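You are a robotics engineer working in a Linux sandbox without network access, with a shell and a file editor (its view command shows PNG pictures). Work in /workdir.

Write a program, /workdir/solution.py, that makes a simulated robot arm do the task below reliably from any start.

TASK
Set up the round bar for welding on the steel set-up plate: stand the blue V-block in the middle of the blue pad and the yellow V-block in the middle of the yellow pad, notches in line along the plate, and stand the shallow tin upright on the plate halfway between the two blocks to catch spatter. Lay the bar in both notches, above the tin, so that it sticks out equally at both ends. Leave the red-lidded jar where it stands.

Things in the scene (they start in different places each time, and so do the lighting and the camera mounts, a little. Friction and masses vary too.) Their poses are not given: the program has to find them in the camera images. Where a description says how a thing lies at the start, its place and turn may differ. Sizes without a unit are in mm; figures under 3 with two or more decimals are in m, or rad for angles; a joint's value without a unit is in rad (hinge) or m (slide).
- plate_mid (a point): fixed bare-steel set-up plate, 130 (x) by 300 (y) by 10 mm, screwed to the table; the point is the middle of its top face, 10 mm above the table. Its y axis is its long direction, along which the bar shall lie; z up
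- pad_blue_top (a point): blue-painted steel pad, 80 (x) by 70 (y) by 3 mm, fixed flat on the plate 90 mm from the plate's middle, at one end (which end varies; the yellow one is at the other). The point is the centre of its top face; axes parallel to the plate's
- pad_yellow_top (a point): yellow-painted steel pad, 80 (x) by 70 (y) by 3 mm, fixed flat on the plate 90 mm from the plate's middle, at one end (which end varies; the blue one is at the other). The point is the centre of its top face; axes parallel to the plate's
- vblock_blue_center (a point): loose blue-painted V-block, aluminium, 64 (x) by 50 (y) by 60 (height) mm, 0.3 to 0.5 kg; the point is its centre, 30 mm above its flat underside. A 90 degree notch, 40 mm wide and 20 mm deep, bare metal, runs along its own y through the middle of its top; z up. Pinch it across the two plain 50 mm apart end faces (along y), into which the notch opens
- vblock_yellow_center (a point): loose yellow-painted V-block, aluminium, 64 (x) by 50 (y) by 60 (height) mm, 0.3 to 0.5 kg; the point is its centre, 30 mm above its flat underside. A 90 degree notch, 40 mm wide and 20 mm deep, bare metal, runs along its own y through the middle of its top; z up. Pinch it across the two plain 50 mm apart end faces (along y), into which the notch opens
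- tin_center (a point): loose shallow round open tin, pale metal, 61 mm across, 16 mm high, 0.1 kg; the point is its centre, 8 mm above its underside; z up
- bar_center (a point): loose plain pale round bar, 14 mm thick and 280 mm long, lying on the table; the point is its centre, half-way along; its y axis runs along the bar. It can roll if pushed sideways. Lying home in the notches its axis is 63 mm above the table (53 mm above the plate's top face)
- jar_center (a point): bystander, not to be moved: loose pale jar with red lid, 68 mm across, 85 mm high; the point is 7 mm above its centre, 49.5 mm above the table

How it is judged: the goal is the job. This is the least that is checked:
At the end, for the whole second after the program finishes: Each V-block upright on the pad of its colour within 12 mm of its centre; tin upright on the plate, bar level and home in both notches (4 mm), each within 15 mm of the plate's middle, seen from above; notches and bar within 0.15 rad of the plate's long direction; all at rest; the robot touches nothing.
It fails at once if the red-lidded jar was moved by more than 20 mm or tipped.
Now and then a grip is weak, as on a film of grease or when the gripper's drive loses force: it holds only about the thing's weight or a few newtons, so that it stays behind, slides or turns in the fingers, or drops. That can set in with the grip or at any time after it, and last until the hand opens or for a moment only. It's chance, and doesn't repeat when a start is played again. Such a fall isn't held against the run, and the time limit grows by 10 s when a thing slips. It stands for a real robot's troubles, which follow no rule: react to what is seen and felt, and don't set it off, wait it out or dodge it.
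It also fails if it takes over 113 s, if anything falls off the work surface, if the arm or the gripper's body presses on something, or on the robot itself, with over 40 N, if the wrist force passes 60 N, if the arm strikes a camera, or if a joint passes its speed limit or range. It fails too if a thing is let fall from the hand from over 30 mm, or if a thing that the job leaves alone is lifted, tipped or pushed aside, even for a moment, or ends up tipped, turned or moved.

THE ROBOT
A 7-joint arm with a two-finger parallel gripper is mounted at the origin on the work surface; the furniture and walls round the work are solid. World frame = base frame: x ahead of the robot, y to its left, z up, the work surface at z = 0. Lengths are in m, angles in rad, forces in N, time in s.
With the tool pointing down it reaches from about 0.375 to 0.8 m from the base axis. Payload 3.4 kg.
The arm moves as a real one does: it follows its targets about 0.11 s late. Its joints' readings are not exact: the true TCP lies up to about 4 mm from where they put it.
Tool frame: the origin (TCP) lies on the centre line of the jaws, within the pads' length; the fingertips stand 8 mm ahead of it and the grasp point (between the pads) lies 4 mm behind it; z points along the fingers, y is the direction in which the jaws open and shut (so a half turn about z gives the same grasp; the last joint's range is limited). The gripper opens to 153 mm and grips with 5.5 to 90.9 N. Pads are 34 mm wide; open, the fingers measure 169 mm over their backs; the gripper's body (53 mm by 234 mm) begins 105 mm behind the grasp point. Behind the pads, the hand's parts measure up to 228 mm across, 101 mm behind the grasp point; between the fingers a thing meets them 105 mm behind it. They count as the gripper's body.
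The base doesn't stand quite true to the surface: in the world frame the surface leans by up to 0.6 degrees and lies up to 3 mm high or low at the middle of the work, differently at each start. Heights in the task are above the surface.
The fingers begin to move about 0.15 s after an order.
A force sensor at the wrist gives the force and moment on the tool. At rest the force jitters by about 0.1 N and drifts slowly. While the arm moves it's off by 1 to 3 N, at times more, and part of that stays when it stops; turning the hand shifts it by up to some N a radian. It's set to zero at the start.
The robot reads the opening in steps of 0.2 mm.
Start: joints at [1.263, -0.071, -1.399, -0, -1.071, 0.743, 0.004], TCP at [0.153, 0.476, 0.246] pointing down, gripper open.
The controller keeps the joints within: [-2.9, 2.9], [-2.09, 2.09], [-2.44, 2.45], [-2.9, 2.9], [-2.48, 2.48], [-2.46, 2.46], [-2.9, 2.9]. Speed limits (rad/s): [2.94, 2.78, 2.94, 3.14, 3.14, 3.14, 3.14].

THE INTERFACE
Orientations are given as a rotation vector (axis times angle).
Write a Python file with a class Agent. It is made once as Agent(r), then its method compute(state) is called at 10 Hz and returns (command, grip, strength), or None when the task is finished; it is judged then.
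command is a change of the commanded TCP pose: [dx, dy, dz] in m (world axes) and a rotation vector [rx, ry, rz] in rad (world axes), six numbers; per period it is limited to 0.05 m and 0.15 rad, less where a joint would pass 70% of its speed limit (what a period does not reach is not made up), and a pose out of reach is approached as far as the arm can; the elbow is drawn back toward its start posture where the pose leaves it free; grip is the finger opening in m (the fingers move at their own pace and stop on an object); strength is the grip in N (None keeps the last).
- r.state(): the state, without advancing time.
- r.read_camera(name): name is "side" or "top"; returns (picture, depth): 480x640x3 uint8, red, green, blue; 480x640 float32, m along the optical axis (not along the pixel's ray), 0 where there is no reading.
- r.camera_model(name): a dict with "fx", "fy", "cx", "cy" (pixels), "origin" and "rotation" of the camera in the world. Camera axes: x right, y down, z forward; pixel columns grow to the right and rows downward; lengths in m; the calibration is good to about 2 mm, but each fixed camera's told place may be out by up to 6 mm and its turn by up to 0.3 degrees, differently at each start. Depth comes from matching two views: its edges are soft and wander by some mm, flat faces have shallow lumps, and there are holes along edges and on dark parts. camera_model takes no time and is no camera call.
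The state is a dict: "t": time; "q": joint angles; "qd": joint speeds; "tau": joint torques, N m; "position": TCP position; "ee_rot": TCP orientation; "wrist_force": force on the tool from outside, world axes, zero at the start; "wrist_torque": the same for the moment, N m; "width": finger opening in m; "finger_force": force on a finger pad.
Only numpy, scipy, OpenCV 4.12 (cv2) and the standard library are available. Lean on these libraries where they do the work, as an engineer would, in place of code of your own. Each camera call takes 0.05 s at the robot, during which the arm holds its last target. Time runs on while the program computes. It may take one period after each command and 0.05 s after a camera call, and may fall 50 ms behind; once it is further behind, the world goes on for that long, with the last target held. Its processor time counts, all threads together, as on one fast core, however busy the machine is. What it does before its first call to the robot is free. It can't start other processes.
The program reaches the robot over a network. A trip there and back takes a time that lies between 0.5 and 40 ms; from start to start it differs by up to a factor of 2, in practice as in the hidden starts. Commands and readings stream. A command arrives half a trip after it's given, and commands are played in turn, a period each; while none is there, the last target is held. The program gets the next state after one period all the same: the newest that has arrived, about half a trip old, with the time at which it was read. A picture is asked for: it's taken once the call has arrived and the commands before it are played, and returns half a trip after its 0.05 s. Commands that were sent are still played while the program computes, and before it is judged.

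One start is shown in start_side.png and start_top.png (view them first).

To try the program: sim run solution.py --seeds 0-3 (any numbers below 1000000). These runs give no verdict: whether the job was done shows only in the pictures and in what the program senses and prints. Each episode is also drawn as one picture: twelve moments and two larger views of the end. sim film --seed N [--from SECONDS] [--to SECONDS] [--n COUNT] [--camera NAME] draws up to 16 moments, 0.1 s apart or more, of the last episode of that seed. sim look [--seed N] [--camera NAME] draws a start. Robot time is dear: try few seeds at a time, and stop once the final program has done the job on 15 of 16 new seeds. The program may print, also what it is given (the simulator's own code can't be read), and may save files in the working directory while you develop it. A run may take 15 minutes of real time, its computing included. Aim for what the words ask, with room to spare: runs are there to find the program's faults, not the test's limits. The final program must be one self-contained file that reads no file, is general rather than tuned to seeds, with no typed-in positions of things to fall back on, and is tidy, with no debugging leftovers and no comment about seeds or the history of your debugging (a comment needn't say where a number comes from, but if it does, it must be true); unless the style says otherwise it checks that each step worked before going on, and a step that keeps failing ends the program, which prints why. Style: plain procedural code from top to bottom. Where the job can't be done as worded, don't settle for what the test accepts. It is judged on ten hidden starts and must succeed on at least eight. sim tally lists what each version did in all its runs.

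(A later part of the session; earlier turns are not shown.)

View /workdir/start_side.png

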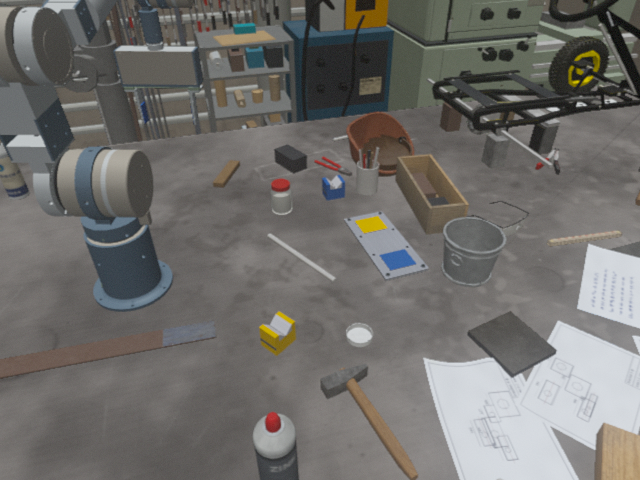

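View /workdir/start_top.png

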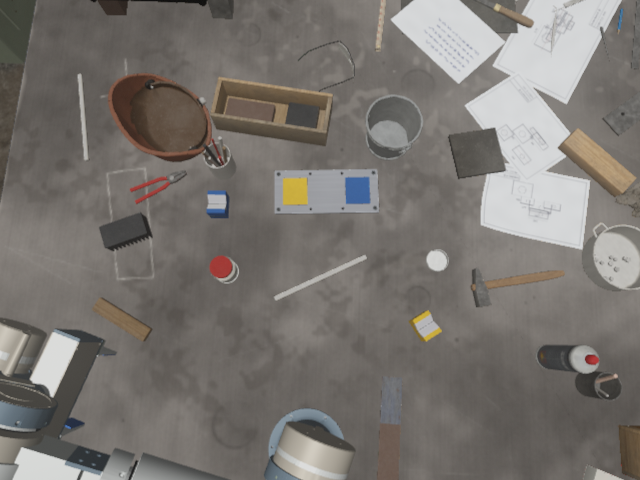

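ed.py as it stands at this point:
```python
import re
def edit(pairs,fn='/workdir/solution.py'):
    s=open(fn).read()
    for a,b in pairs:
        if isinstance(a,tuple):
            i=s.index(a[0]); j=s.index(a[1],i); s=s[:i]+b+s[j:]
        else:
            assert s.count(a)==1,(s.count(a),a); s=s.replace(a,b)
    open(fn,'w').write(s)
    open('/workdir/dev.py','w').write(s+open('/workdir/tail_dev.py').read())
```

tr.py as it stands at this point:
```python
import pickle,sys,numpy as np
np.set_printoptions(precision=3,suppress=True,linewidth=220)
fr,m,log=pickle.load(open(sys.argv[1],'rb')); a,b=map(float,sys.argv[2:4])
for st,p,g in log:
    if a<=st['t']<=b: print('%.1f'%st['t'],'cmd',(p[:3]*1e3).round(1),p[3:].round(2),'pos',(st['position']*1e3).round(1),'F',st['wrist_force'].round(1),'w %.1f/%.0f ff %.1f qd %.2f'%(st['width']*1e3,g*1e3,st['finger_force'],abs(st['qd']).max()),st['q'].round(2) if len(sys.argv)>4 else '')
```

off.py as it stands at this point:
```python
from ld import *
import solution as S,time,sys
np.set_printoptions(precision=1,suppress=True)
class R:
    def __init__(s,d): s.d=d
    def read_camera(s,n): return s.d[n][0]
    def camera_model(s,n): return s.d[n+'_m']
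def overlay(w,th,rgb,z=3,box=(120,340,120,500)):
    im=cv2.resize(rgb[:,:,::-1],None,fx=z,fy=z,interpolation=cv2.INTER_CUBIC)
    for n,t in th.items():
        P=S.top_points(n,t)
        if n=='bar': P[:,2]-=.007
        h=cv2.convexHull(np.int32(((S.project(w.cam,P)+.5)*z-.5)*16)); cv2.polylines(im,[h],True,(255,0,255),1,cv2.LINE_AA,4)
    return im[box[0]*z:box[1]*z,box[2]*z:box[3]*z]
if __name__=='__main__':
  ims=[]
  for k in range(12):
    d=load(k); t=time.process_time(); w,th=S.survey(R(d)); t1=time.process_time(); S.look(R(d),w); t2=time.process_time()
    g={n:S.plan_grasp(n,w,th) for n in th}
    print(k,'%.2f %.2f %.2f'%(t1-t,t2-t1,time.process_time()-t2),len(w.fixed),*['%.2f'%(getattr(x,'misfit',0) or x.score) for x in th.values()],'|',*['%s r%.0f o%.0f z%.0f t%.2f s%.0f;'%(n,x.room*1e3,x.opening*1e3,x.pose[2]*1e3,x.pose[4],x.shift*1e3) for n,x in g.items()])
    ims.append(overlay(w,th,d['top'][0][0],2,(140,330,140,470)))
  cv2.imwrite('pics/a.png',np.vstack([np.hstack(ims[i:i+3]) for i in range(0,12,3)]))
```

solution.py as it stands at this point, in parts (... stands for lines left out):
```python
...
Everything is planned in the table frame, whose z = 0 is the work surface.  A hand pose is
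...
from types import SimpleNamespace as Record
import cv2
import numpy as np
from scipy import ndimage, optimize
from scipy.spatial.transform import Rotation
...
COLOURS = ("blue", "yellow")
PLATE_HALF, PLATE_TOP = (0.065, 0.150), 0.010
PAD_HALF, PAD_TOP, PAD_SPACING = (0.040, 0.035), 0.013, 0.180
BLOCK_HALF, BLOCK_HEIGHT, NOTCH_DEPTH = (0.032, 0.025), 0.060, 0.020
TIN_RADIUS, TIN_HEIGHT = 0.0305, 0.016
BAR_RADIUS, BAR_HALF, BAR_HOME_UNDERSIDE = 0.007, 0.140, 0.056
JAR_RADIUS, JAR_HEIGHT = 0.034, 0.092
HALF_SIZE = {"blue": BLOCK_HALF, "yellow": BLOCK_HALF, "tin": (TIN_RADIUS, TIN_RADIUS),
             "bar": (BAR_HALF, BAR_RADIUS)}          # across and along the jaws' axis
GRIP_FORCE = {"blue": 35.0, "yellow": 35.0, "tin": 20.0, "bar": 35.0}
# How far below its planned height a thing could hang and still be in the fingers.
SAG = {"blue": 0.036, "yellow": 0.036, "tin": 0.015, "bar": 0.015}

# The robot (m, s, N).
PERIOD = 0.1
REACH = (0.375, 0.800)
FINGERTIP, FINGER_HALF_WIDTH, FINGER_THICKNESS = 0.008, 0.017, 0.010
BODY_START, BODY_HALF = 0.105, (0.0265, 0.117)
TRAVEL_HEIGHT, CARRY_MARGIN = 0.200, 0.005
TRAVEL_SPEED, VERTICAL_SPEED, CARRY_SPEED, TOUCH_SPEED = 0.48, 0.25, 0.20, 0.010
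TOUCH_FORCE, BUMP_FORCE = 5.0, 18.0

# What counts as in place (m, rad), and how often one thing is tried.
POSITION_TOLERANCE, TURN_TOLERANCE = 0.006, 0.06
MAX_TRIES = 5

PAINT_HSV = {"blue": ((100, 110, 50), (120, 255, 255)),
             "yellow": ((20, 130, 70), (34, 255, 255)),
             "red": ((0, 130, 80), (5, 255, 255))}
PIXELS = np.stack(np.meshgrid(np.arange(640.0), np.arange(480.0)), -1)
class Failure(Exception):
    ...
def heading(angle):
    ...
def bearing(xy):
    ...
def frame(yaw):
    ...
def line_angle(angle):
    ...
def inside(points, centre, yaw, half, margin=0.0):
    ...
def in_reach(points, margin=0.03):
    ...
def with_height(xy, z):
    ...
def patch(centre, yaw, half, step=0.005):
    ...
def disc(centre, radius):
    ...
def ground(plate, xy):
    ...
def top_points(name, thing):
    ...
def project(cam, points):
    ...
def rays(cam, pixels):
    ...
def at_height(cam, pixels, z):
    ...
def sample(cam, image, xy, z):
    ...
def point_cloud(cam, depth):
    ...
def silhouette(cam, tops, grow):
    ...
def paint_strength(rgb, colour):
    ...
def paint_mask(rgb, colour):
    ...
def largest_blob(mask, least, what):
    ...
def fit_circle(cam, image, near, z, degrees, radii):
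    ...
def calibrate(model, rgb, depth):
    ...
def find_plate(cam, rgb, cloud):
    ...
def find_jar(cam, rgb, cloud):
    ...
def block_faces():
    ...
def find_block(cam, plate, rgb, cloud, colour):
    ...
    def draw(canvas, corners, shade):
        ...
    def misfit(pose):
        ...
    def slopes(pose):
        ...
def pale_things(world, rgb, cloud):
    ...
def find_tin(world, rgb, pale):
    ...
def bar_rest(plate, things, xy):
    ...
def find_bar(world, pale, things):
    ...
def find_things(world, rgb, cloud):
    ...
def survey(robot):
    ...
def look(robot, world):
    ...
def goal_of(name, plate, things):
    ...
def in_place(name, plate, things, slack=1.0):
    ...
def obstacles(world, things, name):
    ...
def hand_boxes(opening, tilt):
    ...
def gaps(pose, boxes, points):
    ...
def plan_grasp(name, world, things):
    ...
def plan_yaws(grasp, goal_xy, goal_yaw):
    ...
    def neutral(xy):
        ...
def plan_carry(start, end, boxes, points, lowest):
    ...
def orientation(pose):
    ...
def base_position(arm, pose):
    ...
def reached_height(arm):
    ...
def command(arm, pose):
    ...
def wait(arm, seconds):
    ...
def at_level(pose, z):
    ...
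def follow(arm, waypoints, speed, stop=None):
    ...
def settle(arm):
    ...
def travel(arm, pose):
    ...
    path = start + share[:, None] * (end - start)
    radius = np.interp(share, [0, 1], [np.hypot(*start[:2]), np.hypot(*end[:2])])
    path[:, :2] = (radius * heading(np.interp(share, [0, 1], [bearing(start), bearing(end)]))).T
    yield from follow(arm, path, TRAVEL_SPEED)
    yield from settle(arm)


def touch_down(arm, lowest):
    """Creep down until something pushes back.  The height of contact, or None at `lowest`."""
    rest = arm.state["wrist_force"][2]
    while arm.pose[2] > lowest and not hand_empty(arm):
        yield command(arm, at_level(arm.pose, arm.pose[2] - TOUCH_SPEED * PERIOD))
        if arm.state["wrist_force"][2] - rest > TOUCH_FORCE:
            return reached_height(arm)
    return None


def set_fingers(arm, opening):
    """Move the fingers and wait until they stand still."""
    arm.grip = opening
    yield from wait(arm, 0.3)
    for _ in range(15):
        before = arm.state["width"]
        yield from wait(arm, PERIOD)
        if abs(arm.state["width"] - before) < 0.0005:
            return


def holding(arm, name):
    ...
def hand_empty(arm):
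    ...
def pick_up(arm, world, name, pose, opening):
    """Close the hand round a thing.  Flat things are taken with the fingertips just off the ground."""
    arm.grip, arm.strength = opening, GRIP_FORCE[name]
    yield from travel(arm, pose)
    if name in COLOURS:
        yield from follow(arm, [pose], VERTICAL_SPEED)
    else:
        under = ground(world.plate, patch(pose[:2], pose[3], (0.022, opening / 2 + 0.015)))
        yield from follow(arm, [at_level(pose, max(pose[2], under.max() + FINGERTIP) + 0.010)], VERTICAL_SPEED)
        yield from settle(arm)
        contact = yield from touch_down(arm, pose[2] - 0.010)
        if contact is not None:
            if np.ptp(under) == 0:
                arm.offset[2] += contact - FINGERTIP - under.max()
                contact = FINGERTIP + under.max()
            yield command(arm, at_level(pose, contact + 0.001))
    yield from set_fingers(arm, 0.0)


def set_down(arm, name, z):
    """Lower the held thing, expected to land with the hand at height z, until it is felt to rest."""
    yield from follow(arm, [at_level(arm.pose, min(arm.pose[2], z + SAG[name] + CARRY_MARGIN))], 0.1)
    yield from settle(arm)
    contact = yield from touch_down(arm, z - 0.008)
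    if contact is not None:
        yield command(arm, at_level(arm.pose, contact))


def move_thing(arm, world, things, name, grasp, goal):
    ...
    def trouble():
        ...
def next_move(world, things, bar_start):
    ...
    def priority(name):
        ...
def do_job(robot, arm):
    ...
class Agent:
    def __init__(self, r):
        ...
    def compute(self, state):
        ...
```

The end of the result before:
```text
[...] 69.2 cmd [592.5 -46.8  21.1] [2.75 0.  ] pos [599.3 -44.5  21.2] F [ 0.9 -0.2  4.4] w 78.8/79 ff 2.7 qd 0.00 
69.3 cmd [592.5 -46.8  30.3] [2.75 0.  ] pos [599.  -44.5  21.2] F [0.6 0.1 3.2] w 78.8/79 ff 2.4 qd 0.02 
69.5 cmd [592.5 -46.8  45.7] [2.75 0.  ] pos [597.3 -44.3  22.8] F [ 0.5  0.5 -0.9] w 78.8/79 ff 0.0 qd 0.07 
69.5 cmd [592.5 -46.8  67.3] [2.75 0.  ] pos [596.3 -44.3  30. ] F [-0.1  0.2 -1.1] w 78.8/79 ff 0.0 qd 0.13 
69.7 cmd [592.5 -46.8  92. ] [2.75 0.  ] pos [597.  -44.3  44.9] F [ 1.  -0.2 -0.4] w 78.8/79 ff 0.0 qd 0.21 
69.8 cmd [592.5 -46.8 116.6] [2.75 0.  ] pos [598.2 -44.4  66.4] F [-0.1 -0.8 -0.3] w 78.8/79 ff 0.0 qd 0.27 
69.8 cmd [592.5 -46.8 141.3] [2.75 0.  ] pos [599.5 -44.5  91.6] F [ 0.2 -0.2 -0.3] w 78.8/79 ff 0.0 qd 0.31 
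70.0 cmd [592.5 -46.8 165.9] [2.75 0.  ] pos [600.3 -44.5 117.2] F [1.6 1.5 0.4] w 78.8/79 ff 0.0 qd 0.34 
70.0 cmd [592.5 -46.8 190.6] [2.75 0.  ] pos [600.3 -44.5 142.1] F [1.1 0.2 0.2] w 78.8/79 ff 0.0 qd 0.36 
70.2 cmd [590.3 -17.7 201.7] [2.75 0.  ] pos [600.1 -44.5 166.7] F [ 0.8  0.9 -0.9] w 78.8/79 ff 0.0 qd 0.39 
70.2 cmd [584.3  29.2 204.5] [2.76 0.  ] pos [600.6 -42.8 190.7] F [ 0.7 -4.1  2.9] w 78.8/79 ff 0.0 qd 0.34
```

```bash
cd /workdir; cat > e2.py <<'E'
from ed import edit
edit([
('"tin": 20.0, "bar": 35.0}','"tin": 9.0, "bar": 35.0}'),
("TOUCH_FORCE, BUMP_FORCE = 5.0, 18.0","TOUCH_FORCE, FLANK_FORCE, BUMP_FORCE = 5.0, 0.8, 18.0"),
(("def touch_down","def set_fingers"),'''def touch_down(arm, lowest, speed=TOUCH_SPEED, give_way=False):
    """Creep down until something pushes back.  The height of contact, or None at `lowest`.

    With `give_way` the hand yields to pushes along the jaws' axis, as from a notch's flank.
    """
    readings = [arm.state["wrist_force"]]
    jaws = np.append(heading(arm.pose[3]), 0)
    while arm.pose[2] > lowest and not hand_empty(arm):
        yield command(arm, at_level(arm.pose, arm.pose[2] - speed * PERIOD))
        push = arm.state["wrist_force"] - np.median(readings, axis=0)
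        if push[2] > TOUCH_FORCE:
            return reached_height(arm)
        if len(readings) < 5:
            readings.append(arm.state["wrist_force"])
        elif give_way and abs(push @ jaws) > FLANK_FORCE:
            arm.offset += 1.3 * speed * PERIOD * np.sign(push @ jaws) * jaws
    return None


'''),
("at_level(pose, contact + 0.001)","at_level(pose, contact + 0.002)"),
("    contact = yield from touch_down(arm, z - 0.008)\n","    speed = 1.5 * TOUCH_SPEED if name in COLOURS else TOUCH_SPEED\n    contact = yield from touch_down(arm, z - 0.008, speed, give_way=name == \"bar\")\n"),
])
E
python3 e2.py; sim run dev.py --seeds 0,5,6,7
```

```text
seed 0: ran (92.36 s, 1.83 s of it while the program computed)
  peaks (forces smoothed over 0.04 s; joint_speed as a share of its limit): {'wrist_N': 21.69, 'joint_speed': 0.48}
  printed:
          blue(6.6 -5.1 z13 a-0.005 q0.22)
    14.2 s: blue set down, 8.4 mm from its place
          blue(-0.1 -0.7 z13 a-0.016 q0.23)
    26.8 s: blue set down, 0.7 mm from its place
          blue(-0.2 -0.5 z13 a-0.012 q0.23)
    35.8 s: yellow slipped or was blocked, 274.2 mm from its place
          blue(-0.2 -0.7 z13 a-0.009 q0.23) yellow(1.5 0.1 z13 a-0.009 q0.21)
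    49.4 s: yellow set down, 1.5 mm from its place
          blue(-0.2 -0.5 z13 a-0.013 q0.23) yellow(1.6 -0.1 z13 a-0.019 q0.20) tin(0.3 -6.4 z10 a0.000 q231.53)
    64.4 s: tin set down, 6.4 mm from its place
          blue(-0.1 -0.7 z13 a-0.014 q0.23) yellow(1.5 -0.3 z13 a-0.016 q0.20) tin(0.4 0.8 z10 a0.000 q231.70)
    77.4 s: tin set down, 0.9 mm from its place
          blue(-0.2 -0.8 z13 a-0.020 q0.36) yellow(3.3 -0.0 z13 a-0.025 q0.30) tin(1.2 -0.8 z10 a0.000 q173.97) bar(0.4 -1.0 z56 a0.001 q0.26)
    90.8 s: bar set down, 1.6 mm from its place
    Done: blocks, tin and bar are all seen in place.
    /workdir/runs/18137702.pkl offset [-1.2  5.4  2.3]
seed 5: ran (71.96 s, 1.45 s of it while the program computed)
  peaks (forces smoothed over 0.04 s; joint_speed as a share of its limit): {'wrist_N': 27.18, 'joint_speed': 0.42}
  printed:
          blue(-3.2 5.3 z13 a-0.012 q0.26)
    15.4 s: blue set down, 6.2 mm from its place
          blue(0.3 1.0 z13 a-0.008 q0.26)
    27.1 s: blue set down, 1.0 mm from its place
          blue(0.3 1.0 z13 a-0.010 q0.26) yellow(-0.1 0.0 z13 a-0.022 q0.21)
    40.8 s: yellow set down, 0.1 mm from its place
          blue(0.3 1.0 z13 a-0.009 q0.26) yellow(0.0 0.2 z13 a-0.018 q0.22) tin(0.2 2.8 z10 a0.000 q211.34)
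    55.1 s: tin set down, 2.8 mm from its place
          blue(-0.7 0.8 z13 a-0.012 q0.36) yellow(0.6 -0.3 z13 a-0.014 q0.33) tin(0.4 3.2 z10 a0.000 q167.30) bar(-0.8 -1.2 z56 a0.000 q0.34)
    70.3 s: bar set down, 1.8 mm from its place
    Done: blocks, tin and bar are all seen in place.
    /workdir/runs/18120195.pkl offset [ 1.   4.9 -1. ]
seed 6: ran (63.38 s, 1.24 s of it while the program computed)
  peaks (forces smoothed over 0.04 s; joint_speed as a share of its limit): {'wrist_N': 19.34, 'joint_speed': 0.46}
  printed:
          blue(-3.1 0.3 z13 a-0.004 q0.26)
    14.5 s: blue set down, 3.1 mm from its place
          blue(-3.2 0.4 z13 a-0.005 q0.26) yellow(-2.9 0.4 z13 a-0.006 q0.21)
    30.5 s: yellow set down, 2.9 mm from its place
          blue(-3.2 0.2 z13 a-0.000 q0.26) yellow(-2.9 0.5 z13 a-0.005 q0.21) tin(-1.8 -1.1 z10 a0.000 q207.13)
    46.3 s: tin set down, 2.1 mm from its place
          blue(-4.0 0.0 z13 a-0.013 q0.37) yellow(-2.9 0.8 z13 a0.019 q0.33) tin(-1.9 -0.9 z10 a0.000 q170.02) bar(0.4 2.1 z56 a-0.004 q0.28)
    61.8 s: bar set down, 2.1 mm from its place
    Done: blocks, tin and bar are all seen in place.
    /workdir/runs/18115451.pkl offset [-1.4  0.8  3.7]
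seed 7: ran (55.95 s, 1.22 s of it while the program computed)
  peaks (forces smoothed over 0.04 s; joint_speed as a share of its limit): {'wrist_N': 27.43, 'joint_speed': 0.37}
  printed:
          blue(-2.3 -0.1 z13 a-0.006 q0.24)
    14.2 s: blue set down, 2.3 mm from its place
          blue(-2.3 -0.1 z13 a-0.002 q0.24) yellow(-0.9 -0.5 z13 a-0.004 q0.22)
    26.8 s: yellow set down, 1.1 mm from its place
          blue(-2.2 -0.1 z13 a-0.008 q0.24) yellow(-0.8 -0.7 z13 a-0.009 q0.22) tin(-4.0 -0.8 z10 a0.000 q209.82)
    40.9 s: tin set down, 4.1 mm from its place
          blue(-2.2 -0.2 z13 a-0.001 q0.37) yellow(-0.1 -0.3 z13 a-0.010 q0.32) tin(-4.4 -1.0 z10 a0.000 q169.21) bar(1.0 2.4 z56 a-0.001 q0.35)
    54.4 s: bar set down, 2.8 mm from its place
    Done: blocks, tin and bar are all seen in place.
    /workdir/runs/18113761.pkl offset [ 3.2 -0.2 -0.2]
seed 0 drawn, picture: /workdir/pics/film_25_0.png
seed 5 drawn, picture: /workdir/pics/film_25_5.png
seed 6 drawn, picture: /workdir/pics/film_25_6.png
seed 7 drawn, picture: /workdir/pics/film_25_7.png
4 run
```

```bash
cd /workdir; python3 tr.py runs/18137702.pkl 29.5 34; python3 tr.py runs/18115451.pkl 57 59.3; python3 - <<'E'
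from off import *
import functools
ls=S.optimize.least_squares
for k in range(12):
    d=load(k); w,th=S.survey(R(d)); rgb,dep=d['top'][0]; w.scenery_mask=False
    pale=S.pale_things(w,rgb,S.point_cloud(w.cam,dep)); t=th['tin']
    around = np.stack(np.meshgrid(*[np.linspace(-0.036, 0.036, 73)] * 2), -1)
    v=S.sample(w.cam,rgb.mean(2).astype('f'),t.xy+around,.008); m=(v>(v.max()+110)/2+10)&(np.linalg.norm(around,axis=2)<.034)
    u=(t.xy-w.cam.origin[:2]); print(k,np.linalg.norm(u).round(2),(around[m].mean(0)@u/np.linalg.norm(u)*1e3).round(1))
E
```

```text
29.6 cmd [531.4 294.5 200. ] [0.43 0.  ] pos [532.7 298.5 201.8] F [ 0.6 -1.9 -0.4] w 78.0/78 ff 0.0 qd 0.09 
29.7 cmd [531.4 294.5 197. ] [0.43 0.  ] pos [533.  298.5 202. ] F [ 0.3 -1.7 -0.4] w 78.0/78 ff 0.0 qd 0.02 
29.8 cmd [531.4 294.5 188.1] [0.43 0.  ] pos [532.9 298.9 202. ] F [ 0.3 -1.3  0.3] w 78.0/78 ff 0.0 qd 0.01 
29.9 cmd [531.4 294.5 173.2] [0.43 0.  ] pos [533.5 299.4 200.5] F [ 0.4 -1.2  0.8] w 78.0/78 ff 0.0 qd 0.10 
30.0 cmd [531.4 294.5 152.3] [0.43 0.  ] pos [534.3 299.9 193.8] F [ 0.7 -1.   0.8] w 78.0/78 ff 0.0 qd 0.19 
30.1 cmd [531.4 294.5 128.4] [0.43 0.  ] pos [534.1 299.8 179.9] F [-0.  -2.   1.4] w 78.0/78 ff 0.0 qd 0.30 
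30.2 cmd [531.4 294.5 104.6] [0.43 0.  ] pos [533.4 299.4 159.3] F [ 0.  -1.7  1. ] w 78.0/78 ff 0.0 qd 0.35 
30.3 cmd [531.4 294.5  80.7] [0.43 0.  ] pos [532.5 298.9 135.2] F [ 0.6 -0.9 -0.6] w 78.0/78 ff 0.0 qd 0.36 
30.4 cmd [531.4 294.5  59.8] [0.43 0.  ] pos [531.8 298.5 110.7] F [ 0.3 -2.1 -1. ] w 78.0/78 ff 0.0 qd 0.32 
30.5 cmd [531.4 294.5  44.9] [0.43 0.  ] pos [531.4 298.3  86.8] F [ 0.4 -2.4 -0.9] w 78.0/78 ff 0.0 qd 0.29 
30.6 cmd [531.4 294.5  36. ] [0.43 0.  ] pos [531.1 298.1  65.4] F [ 0.1 -2.5 -0.3] w 78.0/78 ff 0.0 qd 0.23 
30.7 cmd [531.4 294.5  33. ] [0.43 0.  ] pos [531.2 298.1  49.2] F [-0.  -2.  -0.8] w 78.0/78 ff 0.0 qd 0.16 
30.8 cmd [531.4 294.5  33. ] [0.43 0.  ] pos [531.8 298.5  39.7] F [-0.  -1.4 -0.7] w 78.0/0 ff 0.0 qd 0.08 
30.9 cmd [531.4 294.5  33. ] [0.43 0.  ] pos [532.7 299.   36.3] F [ 0.1 -1.5 -0.4] w 78.0/0 ff 0.0 qd 0.03 
31.0 cmd [531.4 294.5  33. ] [0.43 0.  ] pos [533.5 299.4  36.1] F [ 0.1 -1.9  0.3] w 75.4/0 ff 0.0 qd 0.01 
31.1 cmd [531.4 294.5  33. ] [0.43 0.  ] pos [533.5 299.3  36.1] F [-7.7 -3.4  0.6] w 57.4/0 ff 0.0 qd 0.02 
31.2 cmd [531.4 294.5  33. ] [0.43 0.  ] pos [533.9 299.4  36.1] F [-0.1 -0.9  0.3] w 50.0/0 ff 34.9 qd 0.00 
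31.3 cmd [531.4 294.5  34. ] [0.43 0.  ] pos [533.9 299.4  36.1] F [-0.1 -1.   0.5] w 50.0/0 ff 34.9 qd 0.00 
31.4 cmd [531.4 294.5  37.1] [0.43 0.  ] pos [533.9 299.3  36.1] F [ 0.5 -1.   0.3] w 50.0/0 ff 18.3 qd 0.00 
31.5 cmd [531.4 294.5  42.2] [0.43 0.  ] pos [533.6 299.1  36.2] F [ 0.3 -1.4 -1.8] w 50.0/0 ff 17.8 qd 0.03 
31.6 cmd [531.4 294.5  49.4] [0.43 0.  ] pos [532.8 298.5  38. ] F [ 0.4 -1.8 -2.2] w 50.0/0 ff 17.8 qd 0.05 
31.7 cmd [531.4 294.5  57.6] [0.43 0.  ] pos [532.7 298.4  42.9] F [ 0.5 -1.4 -2.3] w 49.8/0 ff 17.8 qd 0.08 
31.8 cmd [531.4 294.5  64.8] [0.43 0.  ] pos [532.9 298.6  50.2] F [-0.3 -1.1 -1.5] w 49.8/0 ff 17.8 qd 0.09 
31.9 cmd [531.4 294.5  69.9] [0.43 0.  ] pos [533.5 298.9  58.7] F [-0.3 -1.3 -1.6] w 49.6/0 ff 17.8 qd 0.09 
32.0 cmd [531.4 294.5  73. ] [0.43 0.  ] pos [534.  299.2  66.6] F [ 0.2 -0.9  2. ] w 45.8/0 ff 18.1 qd 0.09 
32.1 cmd [531.4 294.5  73. ] [0.43 0.  ] pos [534.6 299.5  72.7] F [ 0.2 -1.1  0.8] w 8.4/0 ff 0.0 qd 0.05 
32.2 cmd [531.4 294.5  73. ] [0.43 0.  ] pos [534.2 299.3  75.6] F [ 0.2 -1.5  0.8] w 1.0/21 ff 0.0 qd 0.03 
32.3 cmd [531.4 294.5  73. ] [0.43 0.  ] pos [533.7 299.   75.9] F [ 0.3 -1.6 -0.1] w 0.4/21 ff 0.0 qd 0.01 
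32.4 cmd [531.4 294.5  73. ] [0.43 0.  ] pos [533.6 298.9  75.8] F [ 0.4 -1.6  0. ] w 3.0/21 ff 0.0 qd 0.00 
32.5 cmd [531.4 294.5  73. ] [0.43 0.  ] pos [533.5 298.9  75.8] F [ 0.2 -1.5  0.1] w 17.4/21 ff 0.0 qd 0.00 
32.6 cmd [531.4 294.5  73. ] [0.43 0.  ] pos [533.5 298.8  75.8] F [ 0.3 -1.6  0.1] w 20.6/21 ff 0.0 qd 0.00 
32.7 cmd [531.4 294.5  76. ] [0.43 0.  ] pos [533.4 298.8  75.8] F [ 0.4 -1.7 -0. ] w 21.0/21 ff 0.0 qd 0.00 
32.8 cmd [531.4 294.5  85.1] [0.43 0.  ] pos [533.2 298.7  75.7] F [ 0.4 -1.6  0.6] w 21.0/21 ff 0.0 qd 0.01 
32.9 cmd [531.4 294.5 100.3] [0.43 0.  ] pos [531.9 297.9  76.7] F [ 0.1 -1.9 -1.2] w 21.0/21 ff 0.0 qd 0.07 
33.0 cmd [531.4 294.5 121.6] [0.43 0.  ] pos [531.1 297.5  83.7] F [ 0.7 -2.  -1.7] w 21.0/21 ff 0.0 qd 0.14 
33.1 cmd [531.4 294.5 145.9] [0.43 0.  ] pos [531.8 297.9  98.6] F [ 0.3 -1.5 -0.8] w 21.0/21 ff 0.0 qd 0.23 
33.2 cmd [531.4 294.5 170.2] [0.43 0.  ] pos [532.9 298.5 120. ] F [ 1.8 -1.  -0.5] w 21.0/21 ff 0.0 qd 0.32 
33.3 cmd [531.4 294.5 194.5] [0.43 0.  ] pos [534.  299.1 144.9] F [ 2.4 -1.  -0.1] w 21.0/21 ff 0.0 qd 0.37 
33.4 cmd [518.8 307.8 201.8] [0.52 0.  ] pos [534.5 299.4 170. ] F [ 1.1 -2.4  1. ] w 21.0/21 ff 0.0 qd 0.40 
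33.5 cmd [502.1 324.4 204.2] [0.64 0.  ] pos [534.7 300.6 193.7] F [ 1.7 -2.1  1.4] w 21.0/21 ff 0.0 qd 0.31 
33.6 cmd [485.  340.1 206.5] [0.76 0.  ] pos [528.4 310.1 207.8] F [ 2.4 -3.7  2.4] w 21.0/21 ff 0.0 qd 0.65 
33.7 cmd [467.3 355.1 208.8] [0.88 0.  ] pos [511.9 325.1 211.3] F [ 2.4 -1.9  1.6] w 21.0/21 ff 0.0 qd 0.79 
33.8 cmd [449.3 369.1 211.2] [1.01 0.  ] pos [492.3 340.6 211.9] F [ 1.6 -2.3 -1.4] w 21.0/21 ff 0.0 qd 0.82 
33.9 cmd [430.8 382.3 213.5] [1.13 0.  ] pos [474.1 355.9 213.7] F [ 2.6 -1.8  0.6] w 21.0/21 ff 0.0 qd 0.83 
34.0 cmd [412.  394.7 215.9] [1.25 0.  ] pos [456.2 370.4 216.4] F [ 0.8 -1.4  1.2] w 21.0/21 ff 0.0 qd 0.83 
57.1 cmd [707.5 -82.7  71. ] [-0.1  0. ] pos [706.2 -81.9  75.8] F [-0.5 -1.5 -3.4] w 13.8/0 ff 35.0 qd 0.01 
57.2 cmd [707.5 -82.7  70. ] [-0.1  0. ] pos [706.2 -81.9  74.8] F [-0.5 -0.9 -3. ] w 13.8/0 ff 35.0 qd 0.02 
57.3 cmd [707.5 -82.7  69. ] [-0.1  0. ] pos [706.2 -81.9  73.8] F [-0.4 -0.8 -3.3] w 13.8/0 ff 35.0 qd 0.01 
57.4 cmd [707.5 -82.7  68. ] [-0.1  0. ] pos [706.2 -81.9  72.8] F [-0.4 -1.  -3.4] w 13.8/0 ff 35.0 qd 0.01 
57.5 cmd [707.5 -82.7  67. ] [-0.1  0. ] pos [706.2 -81.9  71.8] F [-0.5 -1.1 -3.4] w 13.8/0 ff 35.0 qd 0.02 
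57.6 cmd [707.5 -82.7  66. ] [-0.1  0. ] pos [706.3 -81.9  70.9] F [-1.  -0.9  1.7] w 13.8/0 ff 35.0 qd 0.00 
57.7 cmd [707.5 -82.7  68.2] [-0.1  0. ] pos [706.4 -81.9  70.6] F [-2.4 -0.4  7.4] w 13.8/0 ff 35.0 qd 0.00 
57.8 cmd [707.5 -82.7  68.2] [-0.1  0. ] pos [706.4 -81.9  70.6] F [-3.  -0.1  9.9] w 13.8/34 ff 35.0 qd 0.00 
57.9 cmd [707.5 -82.7  68.2] [-0.1  0. ] pos [706.5 -81.9  70.6] F [-2.9 -0.3  5.1] w 13.8/34 ff 35.0 qd 0.00 
58.0 cmd [707.5 -82.7  68.2] [-0.1  0. ] pos [706.5 -81.9  70.6] F [-0.7 -0.9 -0.3] w 16.4/34 ff 0.0 qd 0.00 
58.1 cmd [707.5 -82.7  68.2] [-0.1  0. ] pos [706.5 -81.9  70.6] F [-0.1 -0.9  0.1] w 30.4/34 ff 0.0 qd 0.00 
58.2 cmd [707.5 -82.7  68.2] [-0.1  0. ] pos [706.3 -81.9  70.6] F [-0.3 -0.8  0.1] w 33.4/34 ff 0.0 qd 0.01 
58.3 cmd [707.5 -82.7  71.3] [-0.1  0. ] pos [706.2 -81.9  70.6] F [-0.4 -0.6  0.1] w 33.8/34 ff 0.0 qd 0.00 
58.4 cmd [707.5 -82.7  80.6] [-0.1  0. ] pos [706.2 -81.9  70.8] F [-0.4 -0.8 -0. ] w 33.8/34 ff 0.0 qd 0.01 
58.5 cmd [707.5 -82.7  96. ] [-0.1  0. ] pos [705.7 -81.8  72.4] F [-0.2 -0.8 -1. ] w 33.8/34 ff 0.0 qd 0.08 
58.6 cmd [707.5 -82.7 117.7] [-0.1  0. ] pos [704.7 -81.7  79.6] F [-0.8 -1.4 -1.1] w 33.8/34 ff 0.0 qd 0.15 
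58.7 cmd [707.5 -82.7 142.4] [-0.1  0. ] pos [705.  -81.7  94.5] F [-0.  -2.5 -0.1] w 33.8/34 ff 0.0 qd 0.24 
58.8 cmd [707.5 -82.7 167.1] [-0.1  0. ] pos [705.9 -81.8 116.1] F [-0.9 -1.6  0.1] w 33.8/34 ff 0.0 qd 0.32 
58.9 cmd [707.5 -82.7 191.9] [-0.1  0. ] pos [707.  -82.  141.4] F [ 0.1 -1.9 -0.4] w 33.8/34 ff 0.0 qd 0.38 
59.0 cmd [703.7 -54.7 201.3] [-0.01  0.  ] pos [707.5 -82.  167.1] F [-1.5 -1.6  0.2] w 33.8/34 ff 0.0 qd 0.42 
59.1 cmd [696.8 -13.6 203.3] [0.11 0.  ] pos [708.4 -80.4 191.3] F [ 0.1 -4.2  1.6] w 33.8/34 ff 0.0 qd 0.30 
59.2 cmd [687.6  26.6 205.2] [0.23 0.  ] pos [707.8 -62.  206.3] F [ 3.2 -4.8  1.3] w 33.8/34 ff 0.0 qd 0.48 
59.3 cmd [676.1  65.7 207.2] [0.36 0.  ] pos [700.3 -24.6 210.1] F [-0.5 -1.1 -0.5] w 33.8/34 ff 0.0 qd 0.61 
0 0.49 -3.3
1 0.48 0.6
2 0.47 -2.5
3 0.21 -1.0
4 0.4 -2.9
5 0.42 -2.1
6 0.37 -1.0
7 0.32 -2.0
8 0.49 -3.2
9 0.51 -2.1
10 0.44 -2.3
11 0.4 -2.2
```

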